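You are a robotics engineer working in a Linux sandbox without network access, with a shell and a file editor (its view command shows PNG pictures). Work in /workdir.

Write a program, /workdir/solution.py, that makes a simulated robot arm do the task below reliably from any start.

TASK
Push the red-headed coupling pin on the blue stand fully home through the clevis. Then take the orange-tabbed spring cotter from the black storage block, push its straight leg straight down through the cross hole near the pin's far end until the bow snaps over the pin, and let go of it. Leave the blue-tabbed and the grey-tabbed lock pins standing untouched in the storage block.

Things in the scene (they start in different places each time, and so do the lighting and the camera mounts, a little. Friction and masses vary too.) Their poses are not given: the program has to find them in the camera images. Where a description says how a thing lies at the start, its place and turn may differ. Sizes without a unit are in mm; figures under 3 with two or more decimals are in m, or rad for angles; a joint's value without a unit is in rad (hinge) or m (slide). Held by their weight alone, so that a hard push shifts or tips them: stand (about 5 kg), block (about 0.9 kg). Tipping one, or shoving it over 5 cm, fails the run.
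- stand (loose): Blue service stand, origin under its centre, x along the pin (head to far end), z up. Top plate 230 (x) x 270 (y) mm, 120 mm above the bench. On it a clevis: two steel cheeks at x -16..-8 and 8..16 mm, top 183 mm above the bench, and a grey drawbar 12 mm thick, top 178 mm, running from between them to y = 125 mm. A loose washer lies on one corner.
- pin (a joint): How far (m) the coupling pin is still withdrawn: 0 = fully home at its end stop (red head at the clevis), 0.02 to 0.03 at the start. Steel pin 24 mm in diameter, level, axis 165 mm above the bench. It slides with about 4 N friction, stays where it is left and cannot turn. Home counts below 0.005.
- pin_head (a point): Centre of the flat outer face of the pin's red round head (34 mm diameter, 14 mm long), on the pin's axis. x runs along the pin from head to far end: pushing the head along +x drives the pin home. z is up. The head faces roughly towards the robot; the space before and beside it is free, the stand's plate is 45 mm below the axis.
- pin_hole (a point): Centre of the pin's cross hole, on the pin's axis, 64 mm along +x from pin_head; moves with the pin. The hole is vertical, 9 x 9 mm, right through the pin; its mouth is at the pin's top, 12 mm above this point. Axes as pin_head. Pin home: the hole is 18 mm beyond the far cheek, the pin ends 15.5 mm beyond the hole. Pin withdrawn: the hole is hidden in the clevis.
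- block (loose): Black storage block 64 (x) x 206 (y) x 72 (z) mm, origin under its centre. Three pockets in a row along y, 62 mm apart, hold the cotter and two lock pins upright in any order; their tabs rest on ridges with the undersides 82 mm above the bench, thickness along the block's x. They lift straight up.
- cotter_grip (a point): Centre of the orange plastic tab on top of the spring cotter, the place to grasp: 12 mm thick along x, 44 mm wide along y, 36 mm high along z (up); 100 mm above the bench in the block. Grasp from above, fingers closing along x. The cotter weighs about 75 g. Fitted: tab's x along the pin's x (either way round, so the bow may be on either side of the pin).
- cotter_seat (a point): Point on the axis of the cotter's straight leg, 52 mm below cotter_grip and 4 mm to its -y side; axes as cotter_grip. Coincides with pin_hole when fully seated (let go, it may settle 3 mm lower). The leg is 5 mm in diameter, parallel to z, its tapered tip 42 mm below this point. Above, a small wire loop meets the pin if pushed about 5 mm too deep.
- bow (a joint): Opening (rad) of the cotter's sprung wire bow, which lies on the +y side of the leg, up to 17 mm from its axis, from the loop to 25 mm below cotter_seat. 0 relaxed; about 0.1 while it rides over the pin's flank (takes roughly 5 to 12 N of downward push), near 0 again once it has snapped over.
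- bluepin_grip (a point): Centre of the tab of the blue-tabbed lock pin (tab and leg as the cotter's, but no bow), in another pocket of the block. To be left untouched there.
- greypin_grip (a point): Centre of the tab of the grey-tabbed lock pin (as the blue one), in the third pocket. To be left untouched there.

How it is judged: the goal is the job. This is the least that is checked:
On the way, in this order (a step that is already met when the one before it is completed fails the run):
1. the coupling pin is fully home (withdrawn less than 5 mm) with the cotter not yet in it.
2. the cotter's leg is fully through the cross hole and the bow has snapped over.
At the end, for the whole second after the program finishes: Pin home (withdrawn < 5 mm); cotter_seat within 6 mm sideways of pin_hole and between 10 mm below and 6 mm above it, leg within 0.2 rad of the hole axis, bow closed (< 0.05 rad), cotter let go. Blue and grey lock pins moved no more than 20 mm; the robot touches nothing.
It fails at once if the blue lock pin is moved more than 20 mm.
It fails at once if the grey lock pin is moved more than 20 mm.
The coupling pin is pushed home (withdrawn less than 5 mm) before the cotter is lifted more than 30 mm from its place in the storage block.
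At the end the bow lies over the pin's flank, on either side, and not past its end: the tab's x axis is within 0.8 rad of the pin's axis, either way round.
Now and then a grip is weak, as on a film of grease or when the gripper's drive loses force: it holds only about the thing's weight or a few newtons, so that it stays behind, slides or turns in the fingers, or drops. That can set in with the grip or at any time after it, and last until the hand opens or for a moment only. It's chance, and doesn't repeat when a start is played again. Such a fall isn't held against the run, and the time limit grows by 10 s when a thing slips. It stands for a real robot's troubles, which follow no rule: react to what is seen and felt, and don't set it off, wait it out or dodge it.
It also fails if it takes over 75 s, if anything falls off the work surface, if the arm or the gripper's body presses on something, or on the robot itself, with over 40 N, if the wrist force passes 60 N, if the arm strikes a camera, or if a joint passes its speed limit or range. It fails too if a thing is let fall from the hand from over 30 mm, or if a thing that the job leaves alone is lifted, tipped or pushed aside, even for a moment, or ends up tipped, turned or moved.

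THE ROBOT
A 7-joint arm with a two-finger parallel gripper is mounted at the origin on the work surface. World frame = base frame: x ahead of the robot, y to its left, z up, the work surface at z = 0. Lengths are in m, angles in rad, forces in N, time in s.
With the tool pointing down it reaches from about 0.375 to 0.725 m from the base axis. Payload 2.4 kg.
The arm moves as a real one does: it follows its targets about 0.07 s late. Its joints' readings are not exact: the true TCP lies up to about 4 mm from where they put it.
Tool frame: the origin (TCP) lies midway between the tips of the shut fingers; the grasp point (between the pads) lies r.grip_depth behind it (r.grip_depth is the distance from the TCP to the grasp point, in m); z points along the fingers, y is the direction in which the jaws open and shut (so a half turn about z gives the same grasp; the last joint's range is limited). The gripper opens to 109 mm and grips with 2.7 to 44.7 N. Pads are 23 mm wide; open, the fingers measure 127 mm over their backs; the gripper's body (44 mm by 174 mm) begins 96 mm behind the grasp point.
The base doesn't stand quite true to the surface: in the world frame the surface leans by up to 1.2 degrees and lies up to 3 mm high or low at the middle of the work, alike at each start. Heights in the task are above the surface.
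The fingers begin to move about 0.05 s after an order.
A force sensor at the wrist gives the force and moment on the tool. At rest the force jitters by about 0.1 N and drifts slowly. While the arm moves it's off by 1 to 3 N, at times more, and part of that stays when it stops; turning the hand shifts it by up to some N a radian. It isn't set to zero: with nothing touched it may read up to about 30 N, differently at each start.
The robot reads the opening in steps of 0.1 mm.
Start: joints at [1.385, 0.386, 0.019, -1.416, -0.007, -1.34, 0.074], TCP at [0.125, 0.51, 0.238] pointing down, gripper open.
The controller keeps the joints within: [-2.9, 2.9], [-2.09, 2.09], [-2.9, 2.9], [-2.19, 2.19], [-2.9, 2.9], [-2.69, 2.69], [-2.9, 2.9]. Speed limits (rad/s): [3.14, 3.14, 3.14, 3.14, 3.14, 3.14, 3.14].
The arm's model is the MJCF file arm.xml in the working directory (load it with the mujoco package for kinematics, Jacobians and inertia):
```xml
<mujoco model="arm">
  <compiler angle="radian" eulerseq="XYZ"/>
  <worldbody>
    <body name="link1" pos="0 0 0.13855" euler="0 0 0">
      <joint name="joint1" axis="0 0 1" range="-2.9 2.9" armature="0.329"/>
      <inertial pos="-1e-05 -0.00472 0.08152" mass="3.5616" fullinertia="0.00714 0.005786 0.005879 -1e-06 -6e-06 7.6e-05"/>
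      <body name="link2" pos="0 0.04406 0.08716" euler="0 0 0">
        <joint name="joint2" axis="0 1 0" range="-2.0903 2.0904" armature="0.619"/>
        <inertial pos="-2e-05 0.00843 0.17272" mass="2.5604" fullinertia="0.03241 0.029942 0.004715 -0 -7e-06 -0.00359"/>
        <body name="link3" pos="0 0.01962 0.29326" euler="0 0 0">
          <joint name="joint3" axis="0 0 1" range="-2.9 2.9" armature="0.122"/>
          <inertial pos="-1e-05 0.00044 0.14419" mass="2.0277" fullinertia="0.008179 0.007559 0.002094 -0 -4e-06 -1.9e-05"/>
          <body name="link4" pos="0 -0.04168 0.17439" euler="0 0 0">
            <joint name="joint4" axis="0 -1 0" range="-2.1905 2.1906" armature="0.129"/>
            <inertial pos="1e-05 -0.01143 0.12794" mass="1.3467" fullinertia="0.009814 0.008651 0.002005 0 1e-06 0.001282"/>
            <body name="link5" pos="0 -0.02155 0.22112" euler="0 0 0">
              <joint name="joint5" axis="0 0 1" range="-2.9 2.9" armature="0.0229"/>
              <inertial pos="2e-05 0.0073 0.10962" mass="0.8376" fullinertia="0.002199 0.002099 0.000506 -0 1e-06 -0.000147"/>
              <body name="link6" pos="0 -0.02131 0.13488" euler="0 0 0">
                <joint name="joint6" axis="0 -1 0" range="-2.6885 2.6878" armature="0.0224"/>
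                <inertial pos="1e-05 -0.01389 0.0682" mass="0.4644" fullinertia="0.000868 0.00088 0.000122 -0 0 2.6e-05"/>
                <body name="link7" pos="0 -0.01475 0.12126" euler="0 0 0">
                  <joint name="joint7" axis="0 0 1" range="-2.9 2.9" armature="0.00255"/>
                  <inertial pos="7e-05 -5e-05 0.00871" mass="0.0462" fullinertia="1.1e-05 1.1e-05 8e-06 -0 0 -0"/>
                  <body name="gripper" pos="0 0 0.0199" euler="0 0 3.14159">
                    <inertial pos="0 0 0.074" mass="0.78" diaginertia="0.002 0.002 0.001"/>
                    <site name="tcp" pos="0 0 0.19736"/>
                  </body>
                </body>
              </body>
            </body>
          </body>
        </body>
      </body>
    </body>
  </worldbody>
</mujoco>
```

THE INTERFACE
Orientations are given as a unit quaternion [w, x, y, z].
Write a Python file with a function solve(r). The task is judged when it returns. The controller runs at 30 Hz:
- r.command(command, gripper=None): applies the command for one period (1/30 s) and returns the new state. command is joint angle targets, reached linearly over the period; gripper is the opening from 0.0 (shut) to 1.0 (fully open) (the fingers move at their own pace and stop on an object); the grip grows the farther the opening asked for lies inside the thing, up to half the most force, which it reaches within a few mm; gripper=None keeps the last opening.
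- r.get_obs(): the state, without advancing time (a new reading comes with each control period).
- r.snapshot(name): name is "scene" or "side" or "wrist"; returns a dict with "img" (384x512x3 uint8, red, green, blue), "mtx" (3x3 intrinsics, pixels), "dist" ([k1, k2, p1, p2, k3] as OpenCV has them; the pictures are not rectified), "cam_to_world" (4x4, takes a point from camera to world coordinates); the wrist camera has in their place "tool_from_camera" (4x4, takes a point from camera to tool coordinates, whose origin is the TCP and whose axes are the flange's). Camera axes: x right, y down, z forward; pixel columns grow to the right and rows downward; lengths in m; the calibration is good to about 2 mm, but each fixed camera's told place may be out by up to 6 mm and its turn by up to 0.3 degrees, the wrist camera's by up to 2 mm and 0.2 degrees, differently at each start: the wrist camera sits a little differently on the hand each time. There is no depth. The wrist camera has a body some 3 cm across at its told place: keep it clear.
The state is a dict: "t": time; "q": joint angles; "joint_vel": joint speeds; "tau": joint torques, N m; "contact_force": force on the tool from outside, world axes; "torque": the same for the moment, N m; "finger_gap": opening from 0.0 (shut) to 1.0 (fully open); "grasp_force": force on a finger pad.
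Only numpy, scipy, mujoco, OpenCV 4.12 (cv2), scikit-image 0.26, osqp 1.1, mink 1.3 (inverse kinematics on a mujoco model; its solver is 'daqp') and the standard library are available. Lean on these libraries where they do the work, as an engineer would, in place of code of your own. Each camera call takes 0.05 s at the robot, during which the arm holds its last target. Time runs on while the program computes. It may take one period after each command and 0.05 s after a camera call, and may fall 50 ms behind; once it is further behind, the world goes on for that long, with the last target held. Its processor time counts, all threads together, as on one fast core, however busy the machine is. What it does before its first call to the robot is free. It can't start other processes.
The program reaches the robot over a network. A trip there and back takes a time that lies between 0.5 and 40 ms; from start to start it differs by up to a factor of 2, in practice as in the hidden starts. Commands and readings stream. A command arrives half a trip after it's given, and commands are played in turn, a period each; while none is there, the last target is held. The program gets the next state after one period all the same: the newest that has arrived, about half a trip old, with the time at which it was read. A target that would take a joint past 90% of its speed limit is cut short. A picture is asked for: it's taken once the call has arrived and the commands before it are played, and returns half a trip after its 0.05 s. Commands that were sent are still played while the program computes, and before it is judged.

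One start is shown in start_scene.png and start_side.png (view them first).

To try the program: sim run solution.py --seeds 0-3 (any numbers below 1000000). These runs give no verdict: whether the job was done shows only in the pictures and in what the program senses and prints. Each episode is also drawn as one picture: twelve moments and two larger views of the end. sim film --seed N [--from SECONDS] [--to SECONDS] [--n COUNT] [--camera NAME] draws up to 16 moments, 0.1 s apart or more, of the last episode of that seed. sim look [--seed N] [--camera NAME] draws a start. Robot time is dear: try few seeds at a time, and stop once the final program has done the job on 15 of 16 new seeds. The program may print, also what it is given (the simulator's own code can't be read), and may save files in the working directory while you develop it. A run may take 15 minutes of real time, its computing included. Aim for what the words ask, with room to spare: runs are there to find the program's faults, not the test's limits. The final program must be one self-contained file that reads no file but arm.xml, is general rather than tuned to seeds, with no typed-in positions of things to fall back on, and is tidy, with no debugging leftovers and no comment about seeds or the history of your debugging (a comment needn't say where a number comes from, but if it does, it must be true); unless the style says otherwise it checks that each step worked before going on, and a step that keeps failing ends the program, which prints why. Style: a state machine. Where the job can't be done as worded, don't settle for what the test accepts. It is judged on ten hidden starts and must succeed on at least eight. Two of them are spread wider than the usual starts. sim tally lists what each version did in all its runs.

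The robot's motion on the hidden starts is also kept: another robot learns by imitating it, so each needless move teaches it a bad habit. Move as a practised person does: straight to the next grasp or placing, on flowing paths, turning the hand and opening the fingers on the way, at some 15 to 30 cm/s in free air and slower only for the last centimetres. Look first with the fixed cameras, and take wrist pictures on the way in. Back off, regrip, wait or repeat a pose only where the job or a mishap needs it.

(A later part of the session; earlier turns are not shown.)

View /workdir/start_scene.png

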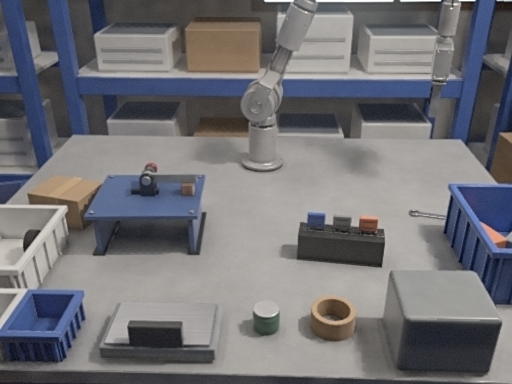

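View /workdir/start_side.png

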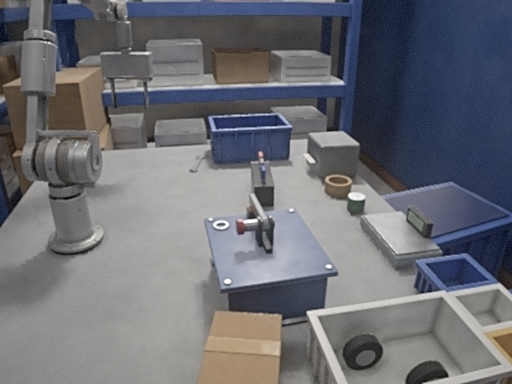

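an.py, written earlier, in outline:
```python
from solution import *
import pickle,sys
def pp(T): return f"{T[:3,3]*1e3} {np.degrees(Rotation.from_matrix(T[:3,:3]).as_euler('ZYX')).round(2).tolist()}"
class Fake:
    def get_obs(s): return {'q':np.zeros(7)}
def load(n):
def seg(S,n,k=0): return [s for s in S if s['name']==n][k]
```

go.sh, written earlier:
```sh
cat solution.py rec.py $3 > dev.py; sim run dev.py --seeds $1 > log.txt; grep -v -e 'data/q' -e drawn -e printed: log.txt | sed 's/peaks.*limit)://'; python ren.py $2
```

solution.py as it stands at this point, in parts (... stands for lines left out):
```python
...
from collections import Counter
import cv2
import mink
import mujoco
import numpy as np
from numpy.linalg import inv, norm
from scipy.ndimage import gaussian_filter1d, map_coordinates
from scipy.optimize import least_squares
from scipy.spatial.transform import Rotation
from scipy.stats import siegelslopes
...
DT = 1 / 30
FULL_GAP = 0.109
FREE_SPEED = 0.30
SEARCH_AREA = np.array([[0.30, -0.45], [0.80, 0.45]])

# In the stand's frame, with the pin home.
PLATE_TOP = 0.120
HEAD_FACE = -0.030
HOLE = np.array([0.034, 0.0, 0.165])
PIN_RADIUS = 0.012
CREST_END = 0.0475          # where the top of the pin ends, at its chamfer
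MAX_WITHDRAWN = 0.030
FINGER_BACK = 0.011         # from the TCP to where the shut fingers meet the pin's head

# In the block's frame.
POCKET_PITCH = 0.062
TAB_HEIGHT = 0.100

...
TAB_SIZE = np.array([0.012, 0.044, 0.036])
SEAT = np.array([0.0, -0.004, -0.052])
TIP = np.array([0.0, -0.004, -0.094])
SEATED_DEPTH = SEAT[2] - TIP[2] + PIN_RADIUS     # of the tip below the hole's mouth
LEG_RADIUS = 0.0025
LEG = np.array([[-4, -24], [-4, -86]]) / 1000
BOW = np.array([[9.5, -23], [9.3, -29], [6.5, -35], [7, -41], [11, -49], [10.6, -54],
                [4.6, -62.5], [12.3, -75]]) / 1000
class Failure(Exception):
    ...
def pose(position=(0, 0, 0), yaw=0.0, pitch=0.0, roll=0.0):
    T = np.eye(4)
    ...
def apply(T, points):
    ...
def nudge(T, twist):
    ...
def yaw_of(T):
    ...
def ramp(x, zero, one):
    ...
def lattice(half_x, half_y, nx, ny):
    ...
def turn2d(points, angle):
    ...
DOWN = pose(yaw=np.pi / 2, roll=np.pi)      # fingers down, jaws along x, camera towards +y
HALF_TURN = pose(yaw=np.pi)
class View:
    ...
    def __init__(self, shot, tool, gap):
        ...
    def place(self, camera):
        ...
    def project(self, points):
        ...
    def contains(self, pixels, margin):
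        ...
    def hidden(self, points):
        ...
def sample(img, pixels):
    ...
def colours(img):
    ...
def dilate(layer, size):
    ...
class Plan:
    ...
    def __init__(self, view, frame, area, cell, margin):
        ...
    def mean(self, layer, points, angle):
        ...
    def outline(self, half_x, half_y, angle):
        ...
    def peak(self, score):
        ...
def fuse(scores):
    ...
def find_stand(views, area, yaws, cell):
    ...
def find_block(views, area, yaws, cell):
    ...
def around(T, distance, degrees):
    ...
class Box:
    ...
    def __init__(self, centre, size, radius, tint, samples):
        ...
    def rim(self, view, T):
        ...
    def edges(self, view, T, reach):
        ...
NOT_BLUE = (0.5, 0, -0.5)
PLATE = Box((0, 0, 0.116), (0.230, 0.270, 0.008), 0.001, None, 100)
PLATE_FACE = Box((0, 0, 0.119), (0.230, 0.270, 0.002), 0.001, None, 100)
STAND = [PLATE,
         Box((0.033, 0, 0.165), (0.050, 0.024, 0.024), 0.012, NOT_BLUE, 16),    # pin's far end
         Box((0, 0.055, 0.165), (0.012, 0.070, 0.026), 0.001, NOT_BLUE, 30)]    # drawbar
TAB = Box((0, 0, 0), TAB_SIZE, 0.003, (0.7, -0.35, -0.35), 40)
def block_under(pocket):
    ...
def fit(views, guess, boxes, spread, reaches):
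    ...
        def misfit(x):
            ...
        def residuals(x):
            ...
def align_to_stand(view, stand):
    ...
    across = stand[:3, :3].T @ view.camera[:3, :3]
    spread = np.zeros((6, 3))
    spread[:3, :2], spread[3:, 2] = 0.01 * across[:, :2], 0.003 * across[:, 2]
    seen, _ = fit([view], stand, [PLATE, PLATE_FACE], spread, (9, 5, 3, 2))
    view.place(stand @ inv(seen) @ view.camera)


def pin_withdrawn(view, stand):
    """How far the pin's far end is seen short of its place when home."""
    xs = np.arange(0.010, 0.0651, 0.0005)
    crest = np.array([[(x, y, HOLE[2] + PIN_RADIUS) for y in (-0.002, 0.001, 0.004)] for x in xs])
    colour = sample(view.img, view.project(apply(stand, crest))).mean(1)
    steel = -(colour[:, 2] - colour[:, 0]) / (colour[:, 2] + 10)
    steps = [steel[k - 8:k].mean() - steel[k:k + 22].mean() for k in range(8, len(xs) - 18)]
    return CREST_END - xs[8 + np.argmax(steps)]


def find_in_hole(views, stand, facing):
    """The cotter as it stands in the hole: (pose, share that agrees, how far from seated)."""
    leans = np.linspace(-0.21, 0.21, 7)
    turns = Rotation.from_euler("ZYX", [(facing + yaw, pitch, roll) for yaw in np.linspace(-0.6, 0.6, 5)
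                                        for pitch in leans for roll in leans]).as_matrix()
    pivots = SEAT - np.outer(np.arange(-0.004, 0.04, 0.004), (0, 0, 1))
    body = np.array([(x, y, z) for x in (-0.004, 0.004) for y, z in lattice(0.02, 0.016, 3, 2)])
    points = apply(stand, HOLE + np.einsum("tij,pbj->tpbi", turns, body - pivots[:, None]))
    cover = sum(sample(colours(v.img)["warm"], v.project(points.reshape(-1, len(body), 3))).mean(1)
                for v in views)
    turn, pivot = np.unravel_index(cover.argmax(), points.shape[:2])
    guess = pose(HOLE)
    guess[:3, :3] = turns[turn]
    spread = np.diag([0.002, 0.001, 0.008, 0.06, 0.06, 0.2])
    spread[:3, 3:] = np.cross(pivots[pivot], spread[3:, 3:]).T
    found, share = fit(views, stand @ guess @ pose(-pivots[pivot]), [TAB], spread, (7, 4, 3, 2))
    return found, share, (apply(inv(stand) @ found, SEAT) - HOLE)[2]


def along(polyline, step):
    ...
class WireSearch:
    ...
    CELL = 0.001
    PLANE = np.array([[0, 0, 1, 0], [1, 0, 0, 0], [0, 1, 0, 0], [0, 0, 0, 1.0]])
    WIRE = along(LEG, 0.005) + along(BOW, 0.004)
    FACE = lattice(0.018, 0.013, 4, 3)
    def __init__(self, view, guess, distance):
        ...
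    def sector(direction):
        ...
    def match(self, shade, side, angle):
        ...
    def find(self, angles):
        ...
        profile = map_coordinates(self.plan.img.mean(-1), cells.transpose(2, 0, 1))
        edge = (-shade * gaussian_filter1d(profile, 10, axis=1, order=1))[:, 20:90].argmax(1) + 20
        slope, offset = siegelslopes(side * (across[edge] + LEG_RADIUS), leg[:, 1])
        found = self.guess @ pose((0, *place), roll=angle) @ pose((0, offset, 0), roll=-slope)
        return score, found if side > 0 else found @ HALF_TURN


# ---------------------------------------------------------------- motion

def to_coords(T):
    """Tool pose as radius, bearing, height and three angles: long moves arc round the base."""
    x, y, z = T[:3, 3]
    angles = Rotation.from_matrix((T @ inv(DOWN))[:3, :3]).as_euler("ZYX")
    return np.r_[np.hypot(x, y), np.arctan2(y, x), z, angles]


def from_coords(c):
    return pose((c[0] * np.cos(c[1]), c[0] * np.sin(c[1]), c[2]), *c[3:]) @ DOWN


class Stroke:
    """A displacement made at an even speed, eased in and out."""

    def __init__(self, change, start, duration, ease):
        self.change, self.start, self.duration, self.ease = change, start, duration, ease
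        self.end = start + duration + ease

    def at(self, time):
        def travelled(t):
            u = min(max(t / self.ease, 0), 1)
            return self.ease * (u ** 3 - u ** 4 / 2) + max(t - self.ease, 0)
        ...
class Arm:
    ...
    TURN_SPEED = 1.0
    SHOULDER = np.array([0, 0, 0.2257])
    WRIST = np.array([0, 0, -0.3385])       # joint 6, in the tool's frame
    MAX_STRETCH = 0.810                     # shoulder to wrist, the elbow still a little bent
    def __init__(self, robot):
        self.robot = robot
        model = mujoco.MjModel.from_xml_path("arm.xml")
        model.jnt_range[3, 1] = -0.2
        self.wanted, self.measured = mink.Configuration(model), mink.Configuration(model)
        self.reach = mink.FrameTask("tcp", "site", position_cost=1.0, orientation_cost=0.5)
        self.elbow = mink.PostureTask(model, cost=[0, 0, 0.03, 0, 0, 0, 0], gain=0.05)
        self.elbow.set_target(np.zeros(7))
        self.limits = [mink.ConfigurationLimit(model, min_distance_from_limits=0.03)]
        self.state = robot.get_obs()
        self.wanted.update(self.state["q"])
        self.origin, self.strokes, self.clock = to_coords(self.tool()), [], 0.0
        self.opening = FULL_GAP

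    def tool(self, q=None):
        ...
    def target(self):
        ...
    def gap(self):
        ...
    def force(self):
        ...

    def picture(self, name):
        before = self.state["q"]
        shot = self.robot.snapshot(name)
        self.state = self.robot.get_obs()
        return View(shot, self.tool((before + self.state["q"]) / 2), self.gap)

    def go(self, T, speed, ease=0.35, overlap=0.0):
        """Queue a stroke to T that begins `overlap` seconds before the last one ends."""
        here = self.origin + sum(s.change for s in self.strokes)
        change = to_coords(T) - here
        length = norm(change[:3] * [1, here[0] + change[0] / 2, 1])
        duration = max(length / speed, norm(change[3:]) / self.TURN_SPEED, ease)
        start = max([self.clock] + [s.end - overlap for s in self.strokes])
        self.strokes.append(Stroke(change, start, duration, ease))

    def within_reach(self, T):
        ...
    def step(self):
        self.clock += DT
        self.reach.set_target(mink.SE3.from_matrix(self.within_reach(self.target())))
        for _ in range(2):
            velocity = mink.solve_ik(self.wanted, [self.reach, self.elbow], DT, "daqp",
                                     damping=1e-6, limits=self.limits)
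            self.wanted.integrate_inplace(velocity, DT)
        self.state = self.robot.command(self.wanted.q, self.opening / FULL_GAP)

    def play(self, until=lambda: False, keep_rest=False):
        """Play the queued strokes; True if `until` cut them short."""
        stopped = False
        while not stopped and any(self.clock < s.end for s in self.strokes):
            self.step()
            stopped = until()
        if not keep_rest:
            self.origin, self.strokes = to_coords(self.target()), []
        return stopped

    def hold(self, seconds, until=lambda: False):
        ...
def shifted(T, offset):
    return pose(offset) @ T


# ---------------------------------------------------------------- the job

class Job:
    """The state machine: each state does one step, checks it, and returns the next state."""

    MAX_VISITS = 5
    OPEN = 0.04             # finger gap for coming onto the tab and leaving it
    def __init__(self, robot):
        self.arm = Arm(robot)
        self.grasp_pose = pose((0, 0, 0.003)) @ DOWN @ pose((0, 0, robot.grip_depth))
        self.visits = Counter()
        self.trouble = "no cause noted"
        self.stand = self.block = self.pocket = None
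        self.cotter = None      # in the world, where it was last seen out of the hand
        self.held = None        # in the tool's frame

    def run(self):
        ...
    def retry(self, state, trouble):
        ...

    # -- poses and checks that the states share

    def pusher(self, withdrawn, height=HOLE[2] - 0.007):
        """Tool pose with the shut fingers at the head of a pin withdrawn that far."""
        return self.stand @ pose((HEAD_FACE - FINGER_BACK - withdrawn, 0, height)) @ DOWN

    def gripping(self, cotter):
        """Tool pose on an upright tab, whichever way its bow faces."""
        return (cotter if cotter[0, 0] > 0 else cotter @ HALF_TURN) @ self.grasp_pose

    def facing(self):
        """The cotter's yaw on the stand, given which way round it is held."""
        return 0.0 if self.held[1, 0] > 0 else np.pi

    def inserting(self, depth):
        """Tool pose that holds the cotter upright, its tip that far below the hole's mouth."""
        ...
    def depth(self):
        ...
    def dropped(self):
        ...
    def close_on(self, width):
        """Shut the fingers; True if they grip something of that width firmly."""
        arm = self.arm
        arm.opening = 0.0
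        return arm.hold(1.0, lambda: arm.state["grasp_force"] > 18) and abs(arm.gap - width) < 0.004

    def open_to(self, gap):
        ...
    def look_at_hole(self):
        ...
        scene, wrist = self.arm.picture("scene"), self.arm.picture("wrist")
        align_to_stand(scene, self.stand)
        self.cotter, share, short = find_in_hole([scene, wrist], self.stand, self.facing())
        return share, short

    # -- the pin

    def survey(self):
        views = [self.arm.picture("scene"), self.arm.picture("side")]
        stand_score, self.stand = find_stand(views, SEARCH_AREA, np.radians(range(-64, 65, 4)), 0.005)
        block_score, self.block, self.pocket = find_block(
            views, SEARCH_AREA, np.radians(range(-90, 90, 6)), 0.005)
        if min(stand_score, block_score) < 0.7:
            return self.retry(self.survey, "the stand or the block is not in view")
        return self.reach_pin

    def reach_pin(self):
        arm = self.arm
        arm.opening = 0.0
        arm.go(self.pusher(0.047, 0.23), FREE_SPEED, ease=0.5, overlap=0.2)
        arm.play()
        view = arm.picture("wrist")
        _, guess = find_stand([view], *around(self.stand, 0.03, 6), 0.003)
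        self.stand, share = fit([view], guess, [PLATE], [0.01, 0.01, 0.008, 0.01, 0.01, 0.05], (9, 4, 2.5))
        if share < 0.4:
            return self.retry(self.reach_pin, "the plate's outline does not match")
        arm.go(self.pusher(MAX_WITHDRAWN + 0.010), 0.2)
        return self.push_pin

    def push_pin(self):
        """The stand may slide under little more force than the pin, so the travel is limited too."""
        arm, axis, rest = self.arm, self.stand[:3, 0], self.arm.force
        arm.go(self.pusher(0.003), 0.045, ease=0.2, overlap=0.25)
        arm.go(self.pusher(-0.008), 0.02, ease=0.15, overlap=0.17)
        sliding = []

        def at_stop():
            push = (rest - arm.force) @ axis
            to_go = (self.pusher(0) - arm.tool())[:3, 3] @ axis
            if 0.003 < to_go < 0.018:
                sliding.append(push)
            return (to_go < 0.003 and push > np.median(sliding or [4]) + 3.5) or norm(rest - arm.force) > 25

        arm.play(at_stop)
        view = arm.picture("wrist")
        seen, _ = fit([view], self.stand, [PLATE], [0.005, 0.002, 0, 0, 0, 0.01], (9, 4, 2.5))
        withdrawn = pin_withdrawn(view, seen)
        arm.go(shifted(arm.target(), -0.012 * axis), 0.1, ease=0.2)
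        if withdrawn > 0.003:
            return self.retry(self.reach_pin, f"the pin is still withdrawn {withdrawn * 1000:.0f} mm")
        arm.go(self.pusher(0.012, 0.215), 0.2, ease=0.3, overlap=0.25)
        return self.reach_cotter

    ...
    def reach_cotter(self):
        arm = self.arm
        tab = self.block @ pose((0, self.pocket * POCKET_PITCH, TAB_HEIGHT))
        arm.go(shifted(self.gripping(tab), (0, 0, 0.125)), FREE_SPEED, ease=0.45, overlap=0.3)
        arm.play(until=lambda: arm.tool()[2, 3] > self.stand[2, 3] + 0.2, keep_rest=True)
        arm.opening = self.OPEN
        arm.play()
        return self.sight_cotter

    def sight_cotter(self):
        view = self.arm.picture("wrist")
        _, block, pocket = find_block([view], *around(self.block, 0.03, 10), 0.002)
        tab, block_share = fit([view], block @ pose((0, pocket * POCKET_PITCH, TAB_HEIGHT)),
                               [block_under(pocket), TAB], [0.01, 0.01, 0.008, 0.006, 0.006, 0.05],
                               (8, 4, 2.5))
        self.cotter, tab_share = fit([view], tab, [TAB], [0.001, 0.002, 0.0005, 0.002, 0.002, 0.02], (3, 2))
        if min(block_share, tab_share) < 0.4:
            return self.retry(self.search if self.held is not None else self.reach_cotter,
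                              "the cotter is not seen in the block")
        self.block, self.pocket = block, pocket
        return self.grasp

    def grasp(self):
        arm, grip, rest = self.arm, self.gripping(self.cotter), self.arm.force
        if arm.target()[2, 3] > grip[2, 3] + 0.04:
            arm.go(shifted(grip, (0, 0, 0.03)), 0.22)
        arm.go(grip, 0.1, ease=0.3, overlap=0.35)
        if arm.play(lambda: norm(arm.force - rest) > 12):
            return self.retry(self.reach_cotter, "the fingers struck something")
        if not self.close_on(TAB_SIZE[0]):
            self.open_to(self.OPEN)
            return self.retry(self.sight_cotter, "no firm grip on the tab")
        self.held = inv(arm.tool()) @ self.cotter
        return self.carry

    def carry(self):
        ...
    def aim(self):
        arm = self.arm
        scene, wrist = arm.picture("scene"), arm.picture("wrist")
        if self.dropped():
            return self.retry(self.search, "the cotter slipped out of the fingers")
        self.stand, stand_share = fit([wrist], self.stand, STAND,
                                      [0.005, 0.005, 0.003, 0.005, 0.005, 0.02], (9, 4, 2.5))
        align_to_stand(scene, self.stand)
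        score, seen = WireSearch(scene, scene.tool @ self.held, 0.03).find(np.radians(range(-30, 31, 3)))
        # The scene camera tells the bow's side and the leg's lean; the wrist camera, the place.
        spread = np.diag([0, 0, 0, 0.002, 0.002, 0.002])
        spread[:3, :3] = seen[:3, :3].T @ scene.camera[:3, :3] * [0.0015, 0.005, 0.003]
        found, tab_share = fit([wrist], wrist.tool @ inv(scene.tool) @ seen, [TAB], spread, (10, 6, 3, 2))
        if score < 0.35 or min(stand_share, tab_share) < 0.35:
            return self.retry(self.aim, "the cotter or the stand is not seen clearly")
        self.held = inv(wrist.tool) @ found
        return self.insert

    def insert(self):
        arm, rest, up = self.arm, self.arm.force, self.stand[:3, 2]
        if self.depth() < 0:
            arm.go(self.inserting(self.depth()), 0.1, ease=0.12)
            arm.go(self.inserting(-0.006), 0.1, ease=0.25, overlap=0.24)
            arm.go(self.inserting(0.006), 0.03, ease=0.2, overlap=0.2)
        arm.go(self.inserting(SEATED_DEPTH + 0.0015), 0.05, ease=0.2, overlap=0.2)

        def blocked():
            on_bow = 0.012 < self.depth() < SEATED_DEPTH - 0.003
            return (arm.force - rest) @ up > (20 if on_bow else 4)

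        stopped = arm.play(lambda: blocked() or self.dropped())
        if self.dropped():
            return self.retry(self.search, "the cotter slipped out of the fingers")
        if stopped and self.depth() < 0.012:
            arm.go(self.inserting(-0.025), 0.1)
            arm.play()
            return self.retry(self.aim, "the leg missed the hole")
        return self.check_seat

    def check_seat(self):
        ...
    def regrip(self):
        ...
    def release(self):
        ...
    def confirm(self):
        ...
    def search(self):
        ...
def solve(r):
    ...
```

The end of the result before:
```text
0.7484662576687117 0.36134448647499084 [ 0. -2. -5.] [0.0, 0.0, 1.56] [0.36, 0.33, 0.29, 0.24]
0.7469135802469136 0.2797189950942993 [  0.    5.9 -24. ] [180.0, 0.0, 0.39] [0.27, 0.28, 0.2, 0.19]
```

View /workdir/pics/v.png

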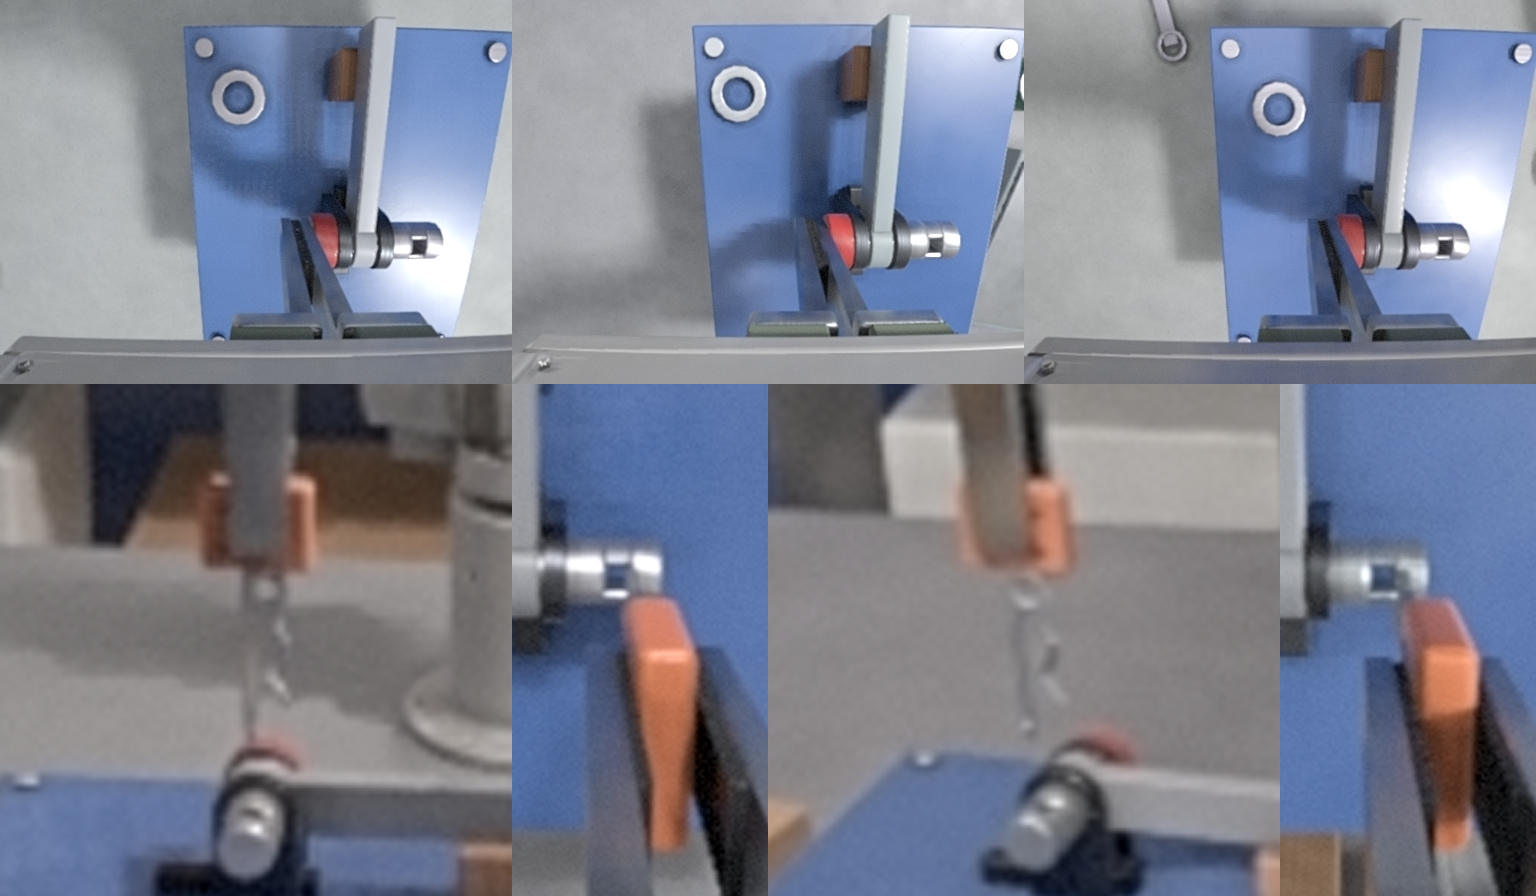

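```bash
cd /workdir; cat > t10.py <<'E'
from an import *
import solution
def pw(view,stand):
    xs=np.arange(-.055,-.0039,.0005)
    ang=np.radians([15,25,35])
    crest=np.array([[(x,.017*np.sin(a),.165+.017*np.cos(a)) for a in ang] for x in xs])
    c=sample(view.img,view.project(apply(stand,crest))).mean(1); red=c[:,0]-c[:,1:].max(1)
    steps=[red[k-8:k].mean()-red[k:k+8].mean() for k in range(8,len(xs)-8)]
    return -.016-xs[8+np.argmax(steps)],max(steps)
out=[]
for n in 's5 s6 s8 s12 d0 d1 d2 d3 d4 d5'.split()+[f'v2{i}' for i in range(8)]:
    P=seg(load(n),'push_pin'); v=P['views']['wrist']; seen,_=fit([v],P['v']['stand'],[PLATE],[.005,.002,0,0,0,.01],(9,4,2.5)); w,s=pw(v,seen); out.append('%s %.1f (%d)'%(n,w*1e3,s))
for n in 'a0','a1':
    D=pickle.load(open(f'data/{n}.pkl','rb')); v=View(*D['pre_wrist'][:2],0); S,q=fit([v],D['S'],[PLATE],[.005,.005,.008,.003,.003,.02],(9,4,2.5)); out.append('pre %.1f'%(pw(v,S)[0]*1e3))
print(out)
R=[]
for n in [f'r{i}' for i in range(11)]+'s5 s6 s8 s12 d1 d4 d5 v20 v21 v22 v23 v24 v26 v27'.split():
    S=load(n); s=seg(S,'aim'); sc,w=s['views']['scene'],s['views']['wrist']; st=s['v']['stand']; h0=s['v']['held']
    st,q=fit([w],st,STAND,[0.005, 0.005, 0.003, 0.005, 0.005, 0.02], (9, 4, 2.5)); align_to_stand(sc,st)
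    sc.place(w.tool@inv(sc.tool)@sc.camera); sc.tool=w.tool; G=w.tool@h0
    score,seen=WireSearch(sc,G,.03).find(np.radians(range(-9,10,3)))
    rl=lambda T:np.degrees(Rotation.from_matrix((inv(G)@T)[:3,:3]).as_rotvec()[0])
    G2=G@pose((0,0,apply(inv(G),seen[:3,3])[2] if score>.5 else 0))
    a,q=fit([sc,w],G2,[TAB],[.002,.005,.005,.1,.002,.002],(7,4,3,2))
    b,q2=fit([w],G2,[TAB],[.002,.005,.005,.1,.002,.002],(7,4,3,2))
    c,q3=fit([sc],a,[Box((0,0,0),TAB_SIZE,.002,None,60)],[0,.003,.003,.1,0,0],(2,1.5))
    # unsigned energy at the known place
    P=Plan(sc,a@WireSearch.PLANE,np.array([[-.002,-.003],[.002,.003]]),.001,.1)
    g=P.img.mean(-1); e=np.abs(cv2.GaussianBlur(g,(0,0),1)-cv2.medianBlur(g.astype(np.uint8),21)); e=e/(e+5)
    pts=np.array([p for p,_ in WireSearch.WIRE])
    sd=[max(P.mean(e,pts*(k,1),an).max() for an in(-.03,0,.03)) for k in(1,-1)]
    print(n,'wire %.2f %.1f'%(score,rl(seen)),'joint %.1f q%.2f'%(rl(a),q),(inv(G)@a)[:3,3]*1e3,'wrist %.1f scene %.1f'%(rl(b),rl(c)),np.round(sd,2).tolist())
E
python t10.py
```

```text
['s5 -0.5 (61)', 's6 0.5 (49)', 's8 -0.0 (35)', 's12 -0.5 (73)', 'd0 -0.0 (72)', 'd1 -0.5 (63)', 'd2 -0.0 (85)', 'd3 0.5 (69)', 'd4 0.5 (38)', 'd5 -0.0 (60)', 'v20 0.5 (42)', 'v21 1.0 (55)', 'v22 -2.5 (87)', 'v23 0.5 (72)', 'v24 -0.0 (67)', 'v25 -0.0 (69)', 'v26 -0.0 (56)', 'v27 1.5 (81)', 'pre 27.5', 'pre 20.0']
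r0 wire 0.79 -0.6 joint -0.6 q0.92 [ 0.1 -0.9  1.3] wrist 0.6 scene 1.6 [0.8999999761581421, 0.800000011920929]
r1 wire 0.82 -0.0 joint -1.3 q0.96 [-1.7  1.3  1.5] wrist 1.2 scene 1.7 [0.8899999856948853, 0.7400000095367432]
r2 wire 0.80 -0.7 joint -0.4 q0.94 [0.1 0.1 0.9] wrist -0.6 scene -0.2 [0.8799999952316284, 0.800000011920929]
r3 wire 0.69 0.1 joint 2.4 q0.88 [-0.5  2.6  5.5] wrist 1.4 scene 1.0 [0.8199999928474426, 0.7400000095367432]
r4 wire 0.75 -0.9 joint 2.2 q0.76 [-0.6  0.7  1.9] wrist -0.1 scene 0.1 [0.8799999952316284, 0.8399999737739563]
r5 wire 0.84 -0.7 joint -0.3 q0.96 [0.5 2.3 4.1] wrist -0.9 scene 1.0 [0.8899999856948853, 0.8100000023841858]
r6 wire 0.74 0.0 joint -2.5 q0.69 [ 0.4 -1.1 -0.6] wrist 0.1 scene -0.4 [0.8600000143051147, 0.6600000262260437]
r7 wire 0.67 -0.2 joint 0.1 q0.80 [-0.2 -0.1 -1.2] wrist 1.3 scene -1.3 [0.800000011920929, 0.6899999976158142]
r8 wire 0.80 0.0 joint -0.6 q0.78 [-1.   1.6  4. ] wrist 0.8 scene 1.1 [0.8999999761581421, 0.8100000023841858]
r9 wire 0.59 -0.2 joint -1.1 q0.94 [0.7 0.5 0.2] wrist -0.3 scene 0.3 [0.7400000095367432, 0.6700000166893005]
r10 wire 0.78 -3.0 joint -2.6 q0.61 [-1.6 -0.7 -5. ] wrist -0.9 scene -3.4 [0.8999999761581421, 0.8199999928474426]
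s5 wire 0.72 -0.5 joint -0.6 q1.00 [ 0.4  0.6 -0.2] wrist 0.5 scene 0.2 [0.800000011920929, 0.7200000286102295]
s6 wire 0.77 0.0 joint 1.0 q0.64 [ 0.5 -2.  -3.4] wrist 0.8 scene 2.9 [0.8799999952316284, 0.7699999809265137]
s8 wire 0.78 -0.8 joint 0.0 q0.64 [-1.2  0.5  1.4] wrist 1.0 scene -0.2 [0.8999999761581421, 0.8299999833106995]
s12 wire 0.67 -1.0 joint 2.3 q0.96 [-0.2 -0.7 -8. ] wrist 3.8 scene -2.0 [0.8100000023841858, 0.7300000190734863]
d1 wire 0.80 0.0 joint 0.4 q1.00 [-1.   0.7 -0.9] wrist 1.4 scene 1.1 [0.8700000047683716, 0.7900000214576721]
d4 wire 0.76 -1.3 joint -0.7 q0.81 [-0.5  0.2 -1.3] wrist 1.1 scene 0.5 [0.8799999952316284, 0.7699999809265137]
d5 wire 0.75 -1.3 joint -0.9 q0.98 [-0.1  0.9  1.9] wrist 0.2 scene -0.3 [0.8299999833106995, 0.7200000286102295]
v20 wire 0.78 -0.7 joint 0.8 q0.87 [-0.1 -0.4 -1.6] wrist 0.9 scene -0.4 [0.8899999856948853, 0.8199999928474426]
v21 wire 0.74 0.0 joint -1.4 q0.91 [-0.3 -0.5  1.7] wrist 0.1 scene -0.9 [0.8500000238418579, 0.7799999713897705]
v22 wire 0.62 -0.3 joint 0.0 q0.89 [ 0.8 -0.5 -1.8] wrist 0.6 scene -1.1 [0.7699999809265137, 0.6700000166893005]
v23 wire 0.74 0.2 joint 0.9 q0.98 [ 0.2 -1.3 -0.3] wrist 1.8 scene 2.6 [0.8399999737739563, 0.75]
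v24 wire 0.36 1.6 joint -0.3 q0.78 [-1.5  0.5 -0. ] wrist 1.0 scene -0.2 [0.550000011920929, 0.5]
v26 wire 0.84 -0.7 joint 2.2 q0.85 [-0.5 -1.4 -2.5] wrist 2.0 scene -3.6 [0.9100000262260437, 0.8500000238418579]
v27 wire 0.28 -0.0 joint -3.8 q1.00 [0.8 0.9 0.6] wrist 0.0 scene -6.3 [0.5799999833106995, 0.4099999964237213]
```

```bash
cd /workdir; python - <<'E'
s=open('solution.py').read()
def sub(a,b,new):
    global s
    i=s.index(a); j=s.index(b,i); s=s[:i]+new+s[j:]
def rep(a,b):
    global s
    assert a in s,a
    s=s.replace(a,b)
sub("CREST_END =","MAX_WITHDRAWN","NEAR_CHEEK = -0.016\nHEAD_RADIUS = 0.017\n")
sub("def pin_withdrawn","def find_in_hole",'''def pin_withdrawn(view, stand):
    """The gap seen between the pin's red head and the clevis."""
    xs = NEAR_CHEEK + np.arange(-0.039, 0.0121, 0.0005)
    arc = HEAD_RADIUS * np.array([(0, np.sin(a), np.cos(a)) for a in np.radians([15, 25, 35])])
    crest = np.array([(x, 0, HOLE[2]) + arc for x in xs])
    colour = sample(view.img, view.project(apply(stand, crest))).mean(1)
    redness = colour[:, 0] - colour[:, 1:].max(1)
    steps = [redness[k - 8:k].mean() - redness[k:k + 8].mean() for k in range(8, len(xs) - 8)]
    return NEAR_CHEEK - xs[8 + np.argmax(steps)]


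''')
rep('''

# ---------------------------------------------------------------- motion''','''

def bow_side(view, cotter):
    """The side, 1 or -1, on which a faint wire disturbs the picture more below a known tab."""
    plan = Plan(view, cotter @ WireSearch.PLANE, np.array([[-0.002] * 2, [0.002] * 2]), 0.001, 0.09)
    grey = plan.img.mean(-1)
    detail = np.abs(cv2.GaussianBlur(grey, (0, 0), 1) - cv2.medianBlur(grey.astype(np.uint8), 21))
    bow = np.array([point for point, _ in along(BOW, 0.002) if point[0] > 0.008])
    return max((1, -1), key=lambda side: plan.mean(detail, bow * (side, 1), 0).max())


def find_held(scene, wrist, held):
    """The cotter in the fingers, which may have moved from `held`: (new held, share that agrees)."""
    score, seen = WireSearch(scene, scene.tool @ held, 0.03).find(np.radians(range(-30, 31, 3)))
    if score < 0.5:
        seen, _ = fit([scene, wrist], scene.tool @ held, [TAB],
                      [0.002, 0.005, 0.008, 0.003, 0.002, 0.002], (9, 6, 4, 2))
        seen = seen if bow_side(scene, seen) > 0 else seen @ HALF_TURN
    # The scene camera tells the bow's side and the leg's lean; the wrist camera, the exact place.
    spread = np.diag([0, 0, 0, 0.002, 0.002, 0.002])
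    spread[:3, :3] = seen[:3, :3].T @ scene.camera[:3, :3] * [0.0015, 0.005, 0.003]
    found, share = fit([wrist], wrist.tool @ inv(scene.tool) @ seen, [TAB], spread, (10, 6, 3, 2))
    return inv(wrist.tool) @ found, share


# ---------------------------------------------------------------- motion''')
sub("        score, seen = WireSearch(scene, scene.tool @ self.held","    def insert(",'''        held, tab_share = find_held(scene, wrist, self.held)
        if min(stand_share, tab_share) < 0.35:
            return self.retry(self.aim, "the cotter or the stand is not seen clearly")
        self.held = held @ pose((0, self.AIM_SHIFTS[self.misses % len(self.AIM_SHIFTS)], 0))
        return self.insert

''')
rep('''    OPEN = 0.04 ''','''    AIM_SHIFTS = (0, 0.003, -0.003, 0.008)      # of the leg's assumed place, miss by miss
    OPEN = 0.04 ''')
rep('''        self.visits = Counter()
''','''        self.visits, self.misses = Counter(), 0
''')
sub("        def blocked():","        stopped = arm.play(lambda: blocked",'''        def blocked():
            push, depth = arm.force - rest, self.depth()
            if depth < 0.012:
                return depth > -0.006 and norm(push) > 4.5
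            return push @ up > 4 if depth > SEATED_DEPTH - 0.003 else norm(push) > 20

''')
rep("return depth > -0.006 and norm(push) > 4.5","return norm(push) > (4.5 if depth > -0.006 else 8)")
rep('''            return self.retry(self.aim, "the leg missed''','''            self.misses += 1
            return self.retry(self.aim, "the leg missed''')
open('solution.py','w').write(s)
E
cat > t11.py <<'E'
from an import *
import solution
for n in [f'r{i}' for i in range(11)]+'s5 s6 s8 s12 d1 d4 d5 v20 v21 v22 v23 v24 v26 v27'.split():
    S=load(n); s=seg(S,'aim'); sc,w=s['views']['scene'],s['views']['wrist']; st=s['v']['stand']; h0=s['v']['held']
    st,q=fit([w],st,STAND,[0.005, 0.005, 0.003, 0.005, 0.005, 0.02], (9, 4, 2.5)); align_to_stand(sc,st)
    a,qa=find_held(sc,w,h0); a2,_=find_held(sc,w,h0@HALF_TURN)
    f=WireSearch.find; WireSearch.find=lambda s,x:(0,None); b,qb=find_held(sc,w,h0); b2,_=find_held(sc,w,h0@HALF_TURN); WireSearch.find=f
    print(n,'%.2f %.2f'%(qa,qb),*[(apply(inv(h0)@x,TIP)-TIP)*1e3 for x in(a,a2,b,b2)])
E
python t11.py
```

```text
r0 1.00 1.00 [ 0.2 -2.2  0.6] [ 0.2 -2.2  0.6] [ 0.2 -1.4  0.5] [ 0.2 -1.4  0.5]
r1 1.00 1.00 [-1.6  0.8  0.8] [-1.6  0.8  0.8] [-1.4  0.3 -0. ] [-1.4  0.2 -0.1]
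r2 1.00 1.00 [ 0.2 -1.4  0.5] [ 0.2 -1.4  0.5] [ 0.2 -0.2  0.5] [ 0.2 -0.2  0.5]
r3 0.97 0.94 [0.2 0.8 2. ] [0.2 0.8 2. ] [0.2 0.6 2. ] [0.2 0.6 2.1]
r4 0.90 0.90 [-0.3 -1.2  1.1] [-0.3 -1.2  1. ] [-0.3  0.2  1. ] [-0.3  0.2  1. ]
r5 1.00 1.00 [0.8 0.2 2.8] [0.8 0.2 2.8] [0.8 1.4 2.8] [0.8 1.4 2.8]
r6 1.00 1.00 [ 0.4 -1.4 -0.8] [ 0.4 -1.4 -0.8] [ 0.4 -1.3 -0.7] [ 0.4 -1.3 -0.7]
r7 0.90 0.90 [-0.1 -0.5 -1.5] [-0.1 -0.5 -1.5] [-0.1 -0.4 -1.8] [-0.1 -0.4 -1.8]
r8 0.94 0.94 [-1.   1.5  4. ] [-1.   1.5  4. ] [-0.9  1.4  3.8] [-0.9  1.4  3.8]
r9 0.97 0.97 [0.7 0.1 0.1] [0.7 0.1 0.1] [0.7 0.4 0.2] [0.7 0.4 0.2]
r10 1.00 1.00 [-1.6 -5.6 -4.8] [-1.6 -5.6 -4.8] [-1.6  7.3 -4.8] [-1.6  7.3 -4.8]
s5 1.00 1.00 [ 0.5 -0.6 -1. ] [ 0.5 -0.6 -1. ] [ 0.6  0.1 -1.3] [ 0.6  0.1 -1.3]
s6 1.00 1.00 [ 0.3 -1.6 -2.8] [ 0.3 -1.6 -2.8] [ 0.3 -1.6 -2.9] [ 0.3 -1.6 -2.9]
s8 0.88 0.85 [-0.8 -1.7 -1.8] [-0.8 -1.7 -1.8] [-0.7 -0.7 -2.3] [-0.7 -0.7 -2.3]
s12 0.97 0.97 [-0.2 -2.  -8.3] [-0.2 -2.  -8.3] [-0.1 -0.7 -9.3] [-0.1 -0.7 -9.3]
d1 1.00 1.00 [-0.8  0.5 -1.7] [-0.8  0.5 -1.7] [-0.8  0.5 -1.8] [-0.8  0.5 -1.9]
d4 0.85 0.85 [-0.4 -2.  -1.3] [-0.4 -2.  -1.3] [-0.2 -0.3 -2.2] [-0.2 -0.3 -2.2]
d5 1.00 1.00 [-0.  -1.3  1.8] [-0.  -1.3  1.8] [0.1 0.3 0.9] [0.1 0.3 0.9]
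v20 1.00 1.00 [-0.2 -1.2 -1.5] [-0.2 -1.2 -1.5] [-0.1 -0.3 -1.8] [-0.1 -0.3 -1.8]
v21 0.97 0.97 [ 0.4 -2.1 -2.4] [ 0.4 -2.1 -2.4] [ 0.4 -2.  -2.2] [ 0.3 -2.  -2.2]
v22 1.00 1.00 [ 0.8 -1.1 -2. ] [ 0.8 -1.1 -2. ] [ 0.8 -0.7 -2.2] [ 0.8 -0.7 -2.2]
v23 1.00 1.00 [ 0.4 -1.6 -2.2] [ 0.4 -1.6 -2.2] [ 0.4 -1.8 -2.1] [ 0.4 -1.8 -2.1]
v24 1.00 1.00 [-1.1 -0.2 -2. ] [-1.1 -0.2 -2. ] [-1.1 -0.2 -2. ] [-1.1 -0.2 -2. ]
v26 1.00 1.00 [-0.7 -1.8 -1.4] [-0.7 -1.8 -1.4] [-0.7 -0.9 -2. ] [-0.7 -0.9 -2. ]
v27 1.00 1.00 [ 1.4 -0.9 -2.9] [ 1.4 -0.9 -2.9] [ 1.4 -0.9 -2.9] [ 1.4 -0.9 -2.9]
```

```bash
cd /workdir; python - <<'E'
s=open('solution.py').read()
def sub(a,b,new):
    global s
    i=s.index(a); j=s.index(b,i); s=s[:i]+new+s[j:]
def rep(a,b):
    global s
    assert a in s,a
    s=s.replace(a,b)
rep('''def __init__(self, change, start, duration, ease):
        self.change, self.start, self.duration, self.ease = change, start, duration, ease
''','''def __init__(self, change, start, duration, ease, opening):
        self.change, self.start, self.duration, self.ease = change, start, duration, ease
        self.opening = opening
''')
rep('''overlap=0.0):
        """Queue a stroke to T that begins `overlap` seconds before the last one ends."""''','''overlap=0.0, opening=None):
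        """Queue a stroke to T that begins `overlap` seconds before the last one ends.

        The fingers go to `opening` on the way.
        """''')
rep("duration, ease))","duration, ease, opening))")
rep('''        self.clock += DT
''','''        self.clock += DT
        for stroke in self.strokes:
            if stroke.opening is not None and self.clock > stroke.start + stroke.ease / 2:
                self.opening = stroke.opening
''')
rep(", keep_rest=False","")
rep("        if not keep_rest:\n    ","")
rep('''overlap=0.3)
        arm.play(until=lambda: arm.tool()[2, 3] > self.stand[2, 3] + 0.2, keep_rest=True)
        arm.opening = self.OPEN
''','''overlap=0.3,
               opening=self.OPEN)
''')
rep('''        arm.opening = 0.0
        arm.go(self.pusher(0.047, 0.23), FREE_SPEED, ease=0.5, overlap=0.2)''','''        arm.go(self.pusher(0.047, 0.23), FREE_SPEED, ease=0.5, overlap=0.2, opening=0.0)''')
sub("    def survey","    def reach_pin",'''    def survey(self):
        views = [self.arm.picture("scene"), self.arm.picture("side")]
        if self.visits[self.survey] > 1:
            views.append(self.arm.picture("wrist"))
        stand_score, stand = find_stand(views, SEARCH_AREA, np.radians(range(-64, 65, 4)), 0.005)
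        block_score, self.block, self.pocket = find_block(
            views, SEARCH_AREA, np.radians(range(-90, 90, 6)), 0.005)
        if min(stand_score, block_score) < 0.6:
            return self.retry(self.survey, "the stand or the block is not in view")
        if self.pin_home:
            return self.reach_cotter
        self.stand = stand
        return self.reach_pin

''')
rep('''self.retry(self.reach_pin, "the plate's''','''self.retry(self.survey, "the plate's''')
rep('''self.search if self.held is not None else self.reach_cotter''','''self.survey if self.held is None else self.search''')
rep('''        arm.go(self.pusher(0.012, 0.215)''','''        self.pin_home = True
        arm.go(self.pusher(0.012, 0.215)''')
rep('''        self.cotter = None ''','''        self.pin_home = False
        self.cotter = None ''')
rep('''        _, guess = find_stand([view], *around(self.stand, 0.03, 6), 0.003)''','''        _, guess = find_stand([view], *around(self.stand, 0.036, 8), 0.003)''')
rep("around(self.block, 0.03, 10)","around(self.block, 0.036, 14)")
open('solution.py','w').write(s)
E
cat > k.py <<'E'
from solution import *
np.set_printoptions(precision=2,suppress=True,linewidth=200)
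class R:
    grip_depth=.0115
    def __init__(s): s.q=np.array([1.385,.386,.019,-1.416,-.007,-1.34,.074]); s.Q=[]
    def get_obs(s): return dict(q=s.q,t=0)
    def command(s,q,g): s.q=q.copy(); s.Q.append(s.q); return s.get_obs()
for st,bl in [((.68,-.28,.6),(.66,.33,-.9)),((.68,.25,-.6),(.6,-.36,.95)),((.44,-.28,.6),(.4,.2,.9)),((.43,0,0),(.42,-.3,.9)),((.7,.2,.3),(.7,-.15,0))]:
    r=R(); J=Job(r); a=J.arm; J.stand=pose((*st[:2],.006),st[2]); J.cotter=pose((*bl[:2],.105),bl[2]); g=J.gripping(J.cotter); J.held=inv(g)@J.cotter; out=[]
    for T,v in [(J.pusher(.047,.23),.3),(J.pusher(.04),.2),(J.pusher(0),.04),(J.pusher(.012,.215),.2),(shifted(g,(0,0,.125)),.3),(g,.2),(shifted(g,(0,0,.2)),.2),(J.inserting(-.032),.3),(J.inserting(0),.1),(J.inserting(.055),.05)]:
        a.go(T,v,.45); a.play(); E=inv(T)@a.tool(); out.append('%.1f/%.1f'%(norm(apply(E,(0,0,.08))-(0,0,.08))*1e3,np.degrees(Rotation.from_matrix(E[:3,:3]).magnitude())))
    Q=np.array(r.Q); print(*out); print('  v',np.abs(np.diff(Q,axis=0)).max(0)*30,Q.min(0),Q.max(0))
E
python k.py
```

```text
0.0/0.0 0.0/0.0 0.0/0.0 0.0/0.0 0.0/0.4 0.0/0.0 0.0/5.3 0.0/7.4 0.0/5.0 0.0/1.4
  v [0.49 0.27 0.05 0.72 0.02 0.63 1.15] [-0.45  0.39 -0.   -1.42 -0.01 -1.79 -2.62] [ 1.39  0.99  0.02 -0.38  0.   -1.34  0.07]
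0.0/0.0 0.0/0.0 0.0/0.0 0.0/0.0 0.1/0.0 0.0/0.0 0.2/0.5 0.0/7.0 0.0/4.5 0.0/1.0
  v [1.3  0.43 2.75 0.68 1.98 0.66 1.16] [-0.65  0.39 -0.   -1.42 -0.42 -1.86 -2.87] [ 1.39  0.99  0.58 -0.38  0.   -1.3   0.07]
0.0/0.0 0.0/0.0 0.0/0.0 0.0/0.0 0.0/0.0 0.0/0.0 0.0/0.0 0.0/0.0 0.0/0.0 0.0/0.0
  v [0.63 0.24 0.05 0.44 0.02 0.55 0.83] [-0.66  0.2  -0.   -1.88 -0.01 -1.51 -2.83] [ 1.39  0.42  0.02 -1.24  0.   -0.88  0.07]
0.0/0.0 0.0/0.0 0.0/0.0 0.0/0.0 0.1/0.0 0.0/0.0 0.2/0.0 0.0/0.0 0.0/0.0 0.0/0.0
  v [2.68 0.28 3.12 0.42 1.1  0.53 1.5 ] [-0.93  0.01 -0.   -2.03 -0.16 -1.49 -2.87] [ 1.39  0.46  0.54 -1.37  0.   -0.97  0.07]
0.0/0.0 0.0/0.0 0.0/0.0 0.0/0.0 0.0/0.0 0.0/0.0 0.0/2.3 0.0/8.8 0.0/6.4 0.0/2.8
  v [0.51 0.14 0.05 0.83 0.02 0.69 0.78] [-0.16  0.39 -0.   -1.42 -0.01 -1.84 -1.73] [ 1.39  0.99  0.02 -0.38  0.   -1.34  0.07]
```

```bash
cd /workdir; python - <<'E'
s=open('solution.py').read()
def sub(a,b,new):
    global s
    i=s.index(a); j=s.index(b,i); s=s[:i]+new+s[j:]
def rep(a,b):
    global s
    assert a in s,a
    s=s.replace(a,b)
sub("    def gripping","    def facing","")
rep("self.gripping(tab)","tab @ self.grasp_pose"); rep("self.gripping(self.cotter)","self.cotter @ self.grasp_pose")
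rep('''        if self.pin_home:
''','''        if yaw_of(self.block) - np.arctan2(self.block[1, 3], self.block[0, 3]) > 1.0:
            # Come at the tab the other way round, to keep the last joint within its range.
            self.block, self.pocket = self.block @ HALF_TURN, -self.pocket
        if self.pin_home:
''')
rep('''min_distance_from_limits=0.03)]''','''min_distance_from_limits=0.03),
                       mink.VelocityLimit(model, {f"joint{k}": 2.2 for k in range(1, 8)})]''')
rep('''[self.reach, self.elbow], DT,''','''[self.reach, self.elbow], DT / 2,'''); rep("(velocity, DT)","(velocity, DT / 2)")
open('solution.py','w').write(s)
E
sed -i 's/g=J.gripping(J.cotter)/J.cotter=J.cotter@(HALF_TURN if bl[2]-np.arctan2(bl[1],bl[0])>1 else np.eye(4)); g=J.cotter@J.grasp_pose/' k.py; python k.py
echo '[["carry",0.5,"drop"],["insert",0.7,12.2],["insert",0.0,"drop"],["insert",0.55,"drop"]]' > plan.json; rm -rf tickets; sh go.sh 22,24,25,27 e inject.py
cat > flip.py <<'E'

_sv=Job.survey
def survey(self):
    n=_sv(self); self.block,self.pocket=self.block@HALF_TURN,-self.pocket; return n
Job.survey=survey
E
sh go.sh 7 f flip.py
```

```text
0.0/0.0 0.0/0.0 0.0/0.0 0.0/0.0 0.0/0.4 0.0/0.0 0.0/5.3 0.0/7.4 0.0/5.0 0.0/1.4
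  v [0.49 0.27 0.25 0.72 0.2  0.63 1.14] [-0.45  0.39 -0.   -1.42 -0.08 -1.79 -2.62] [ 1.39  0.99  0.1  -0.38  0.   -1.34  0.07]
0.0/0.0 0.0/0.0 0.0/0.0 0.0/0.0 0.0/0.0 0.0/0.0 0.0/0.5 0.0/7.0 0.0/4.5 0.0/1.0
  v [0.49 0.23 0.05 0.81 0.02 0.68 0.35] [-0.49  0.39 -0.   -1.42 -0.01 -1.86 -0.6 ] [ 1.39  0.99  0.02 -0.38  0.   -1.3   0.13]
0.0/0.0 0.0/0.0 0.0/0.0 0.0/0.0 0.0/0.0 0.0/0.0 0.0/0.0 0.0/0.0 0.0/0.0 0.0/0.0
  v [0.63 0.24 0.05 0.44 0.02 0.55 0.83] [-0.66  0.2  -0.   -1.88 -0.01 -1.51 -2.83] [ 1.39  0.42  0.02 -1.24  0.   -0.88  0.07]
0.0/0.0 0.0/0.0 0.0/0.0 0.0/0.0 0.0/0.0 0.0/0.0 0.0/0.0 0.0/0.0 0.0/0.0 0.0/0.0
  v [0.64 0.2  0.05 0.45 0.02 0.53 0.77] [-0.55  0.01 -0.   -2.03 -0.01 -1.49 -1.49] [ 1.39  0.49  0.02 -1.31  0.   -0.97  0.12]
0.0/0.0 0.0/0.0 0.0/0.0 0.0/0.0 0.0/0.0 0.0/0.0 0.0/2.3 0.0/8.8 0.0/6.4 0.0/2.8
  v [0.51 0.14 0.05 0.83 0.02 0.69 0.78] [-0.16  0.39 -0.   -1.42 -0.01 -1.84 -1.73] [ 1.39  0.99  0.02 -0.38  0.   -1.34  0.07]
seed 22: ran (19.82 s, 0.28 s of it while the program computed)
   {'wrist_N': 10.03, 'joint_speed': 0.32}
      FAULT ['insert', 0.7, 12.2]
      withdrawn -2.5
    10.1 s: the cotter slipped out of the fingers; next: sight_cotter
      in hole: share 0.18 short 5.1 [179.9  12.1  -8. ]
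      in hole: share 0.22 short 4.5 [161.1  10.6 -15.6]
    17.7 s: the cotter is not seen in the hole; next: search
      in hole: share 0.16 short 4.6 [160.8  10.6 -16.4]
    Gave up: the cotter has fallen and stands neither in its pocket nor in the hole
    survey@0.0 reach_pin@0.1 push_pin@3.7 reach_cotter@5.7 sight_cotter@8.0 grasp@8.0 carry@9.4 sight_cotter@10.1 grasp@10.2 carry@11.5 aim@14.3 insert@14.5 check_seat@16.5 release@16.6 confirm@17.6 search@17.7
seed 24: ran (19.41 s, 0.3 s of it while the program computed)
   {'wrist_N': 12.64, 'joint_speed': 0.25}
      FAULT ['insert', 0.0, 'drop']
      withdrawn -0.5
    9.4 s: the cotter slipped out of the fingers; next: sight_cotter
    14.1 s: the cotter slipped out of the fingers; next: search
      in hole: share 0.99 short 22.4 [10.5  8.8 -1.1]
      in hole: share 0.96 short 22.8 [-0.7  0.3 -2.8]
      in hole: share 0.88 short -2.0 [-0.8  0.1  0.8]
      in hole: share 0.99 short -2.5 [11.6 -3.4 -3.8]
    Done: the pin is home and the cotter is seated.
    survey@0.0 reach_pin@0.1 push_pin@3.3 reach_cotter@5.3 sight_cotter@7.3 grasp@7.4 carry@8.7 sight_cotter@9.4 grasp@9.5 carry@10.8 aim@13.3 insert@13.5 search@14.1 regrip@14.8 insert@16.1 check_seat@16.8 release@17.0 confirm@17.9
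seed 25: ran (17.97 s, 0.26 s of it while the program computed)
   {'wrist_N': 13.25, 'joint_speed': 0.38}
      FAULT ['carry', 0.5, 'drop']
      withdrawn -0.0
    9.2 s: the cotter slipped out of the fingers; next: sight_cotter
      in hole: share 0.77 short 0.7 [10.1  1.2 -2.4]
      in hole: share 0.97 short 1.0 [ 1.1 -2.  -5.3]
    Done: the pin is home and the cotter is seated.
    survey@0.0 reach_pin@0.1 push_pin@2.7 reach_cotter@4.6 sight_cotter@6.5 grasp@6.5 carry@7.9 sight_cotter@9.2 grasp@9.3 carry@10.8 aim@13.2 insert@13.3 check_seat@15.3 release@15.4 confirm@16.4
seed 27: ran (19.74 s, 0.3 s of it while the program computed)
   {'wrist_N': 12.87, 'joint_speed': 0.21}
      FAULT ['insert', 0.55, 'drop']
      withdrawn 1.5
    14.3 s: the cotter slipped out of the fingers; next: search
      in hole: share 1.00 short 23.2 [-8.3 -8.3 -2.4]
      in hole: share 0.72 short 24.7 [ 8.8 -0.2 -4. ]
      in hole: share 1.00 short 0.8 [-9.3  0.5 -1.2]
      in hole: share 1.00 short 0.3 [ 4.8 -1.5 -1.9]
    Done: the pin is home and the cotter is seated.
    survey@0.0 reach_pin@0.1 push_pin@4.1 reach_cotter@5.8 sight_cotter@8.5 grasp@8.6 carry@9.9 aim@13.1 insert@13.2 search@14.3 regrip@15.0 insert@16.4 check_seat@17.1 release@17.3 confirm@18.2
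4 run
seed 7: ran (19.12 s, 0.31 s of it while the program computed)
   {'wrist_N': 12.03, 'joint_speed': 0.7}
      withdrawn 2.5
      in hole: share 0.75 short -1.3 [-172.4   -0.2    1.1]
      in hole: share 0.99 short 0.7 [-166.7    0.3    0.9]
    Done: the pin is home and the cotter is seated.
    survey@0.0 reach_pin@0.1 push_pin@3.8 reach_cotter@5.5 sight_cotter@8.9 grasp@9.0 carry@10.3 aim@14.3 insert@14.5 check_seat@16.5 release@16.6 confirm@17.6
1 run
```

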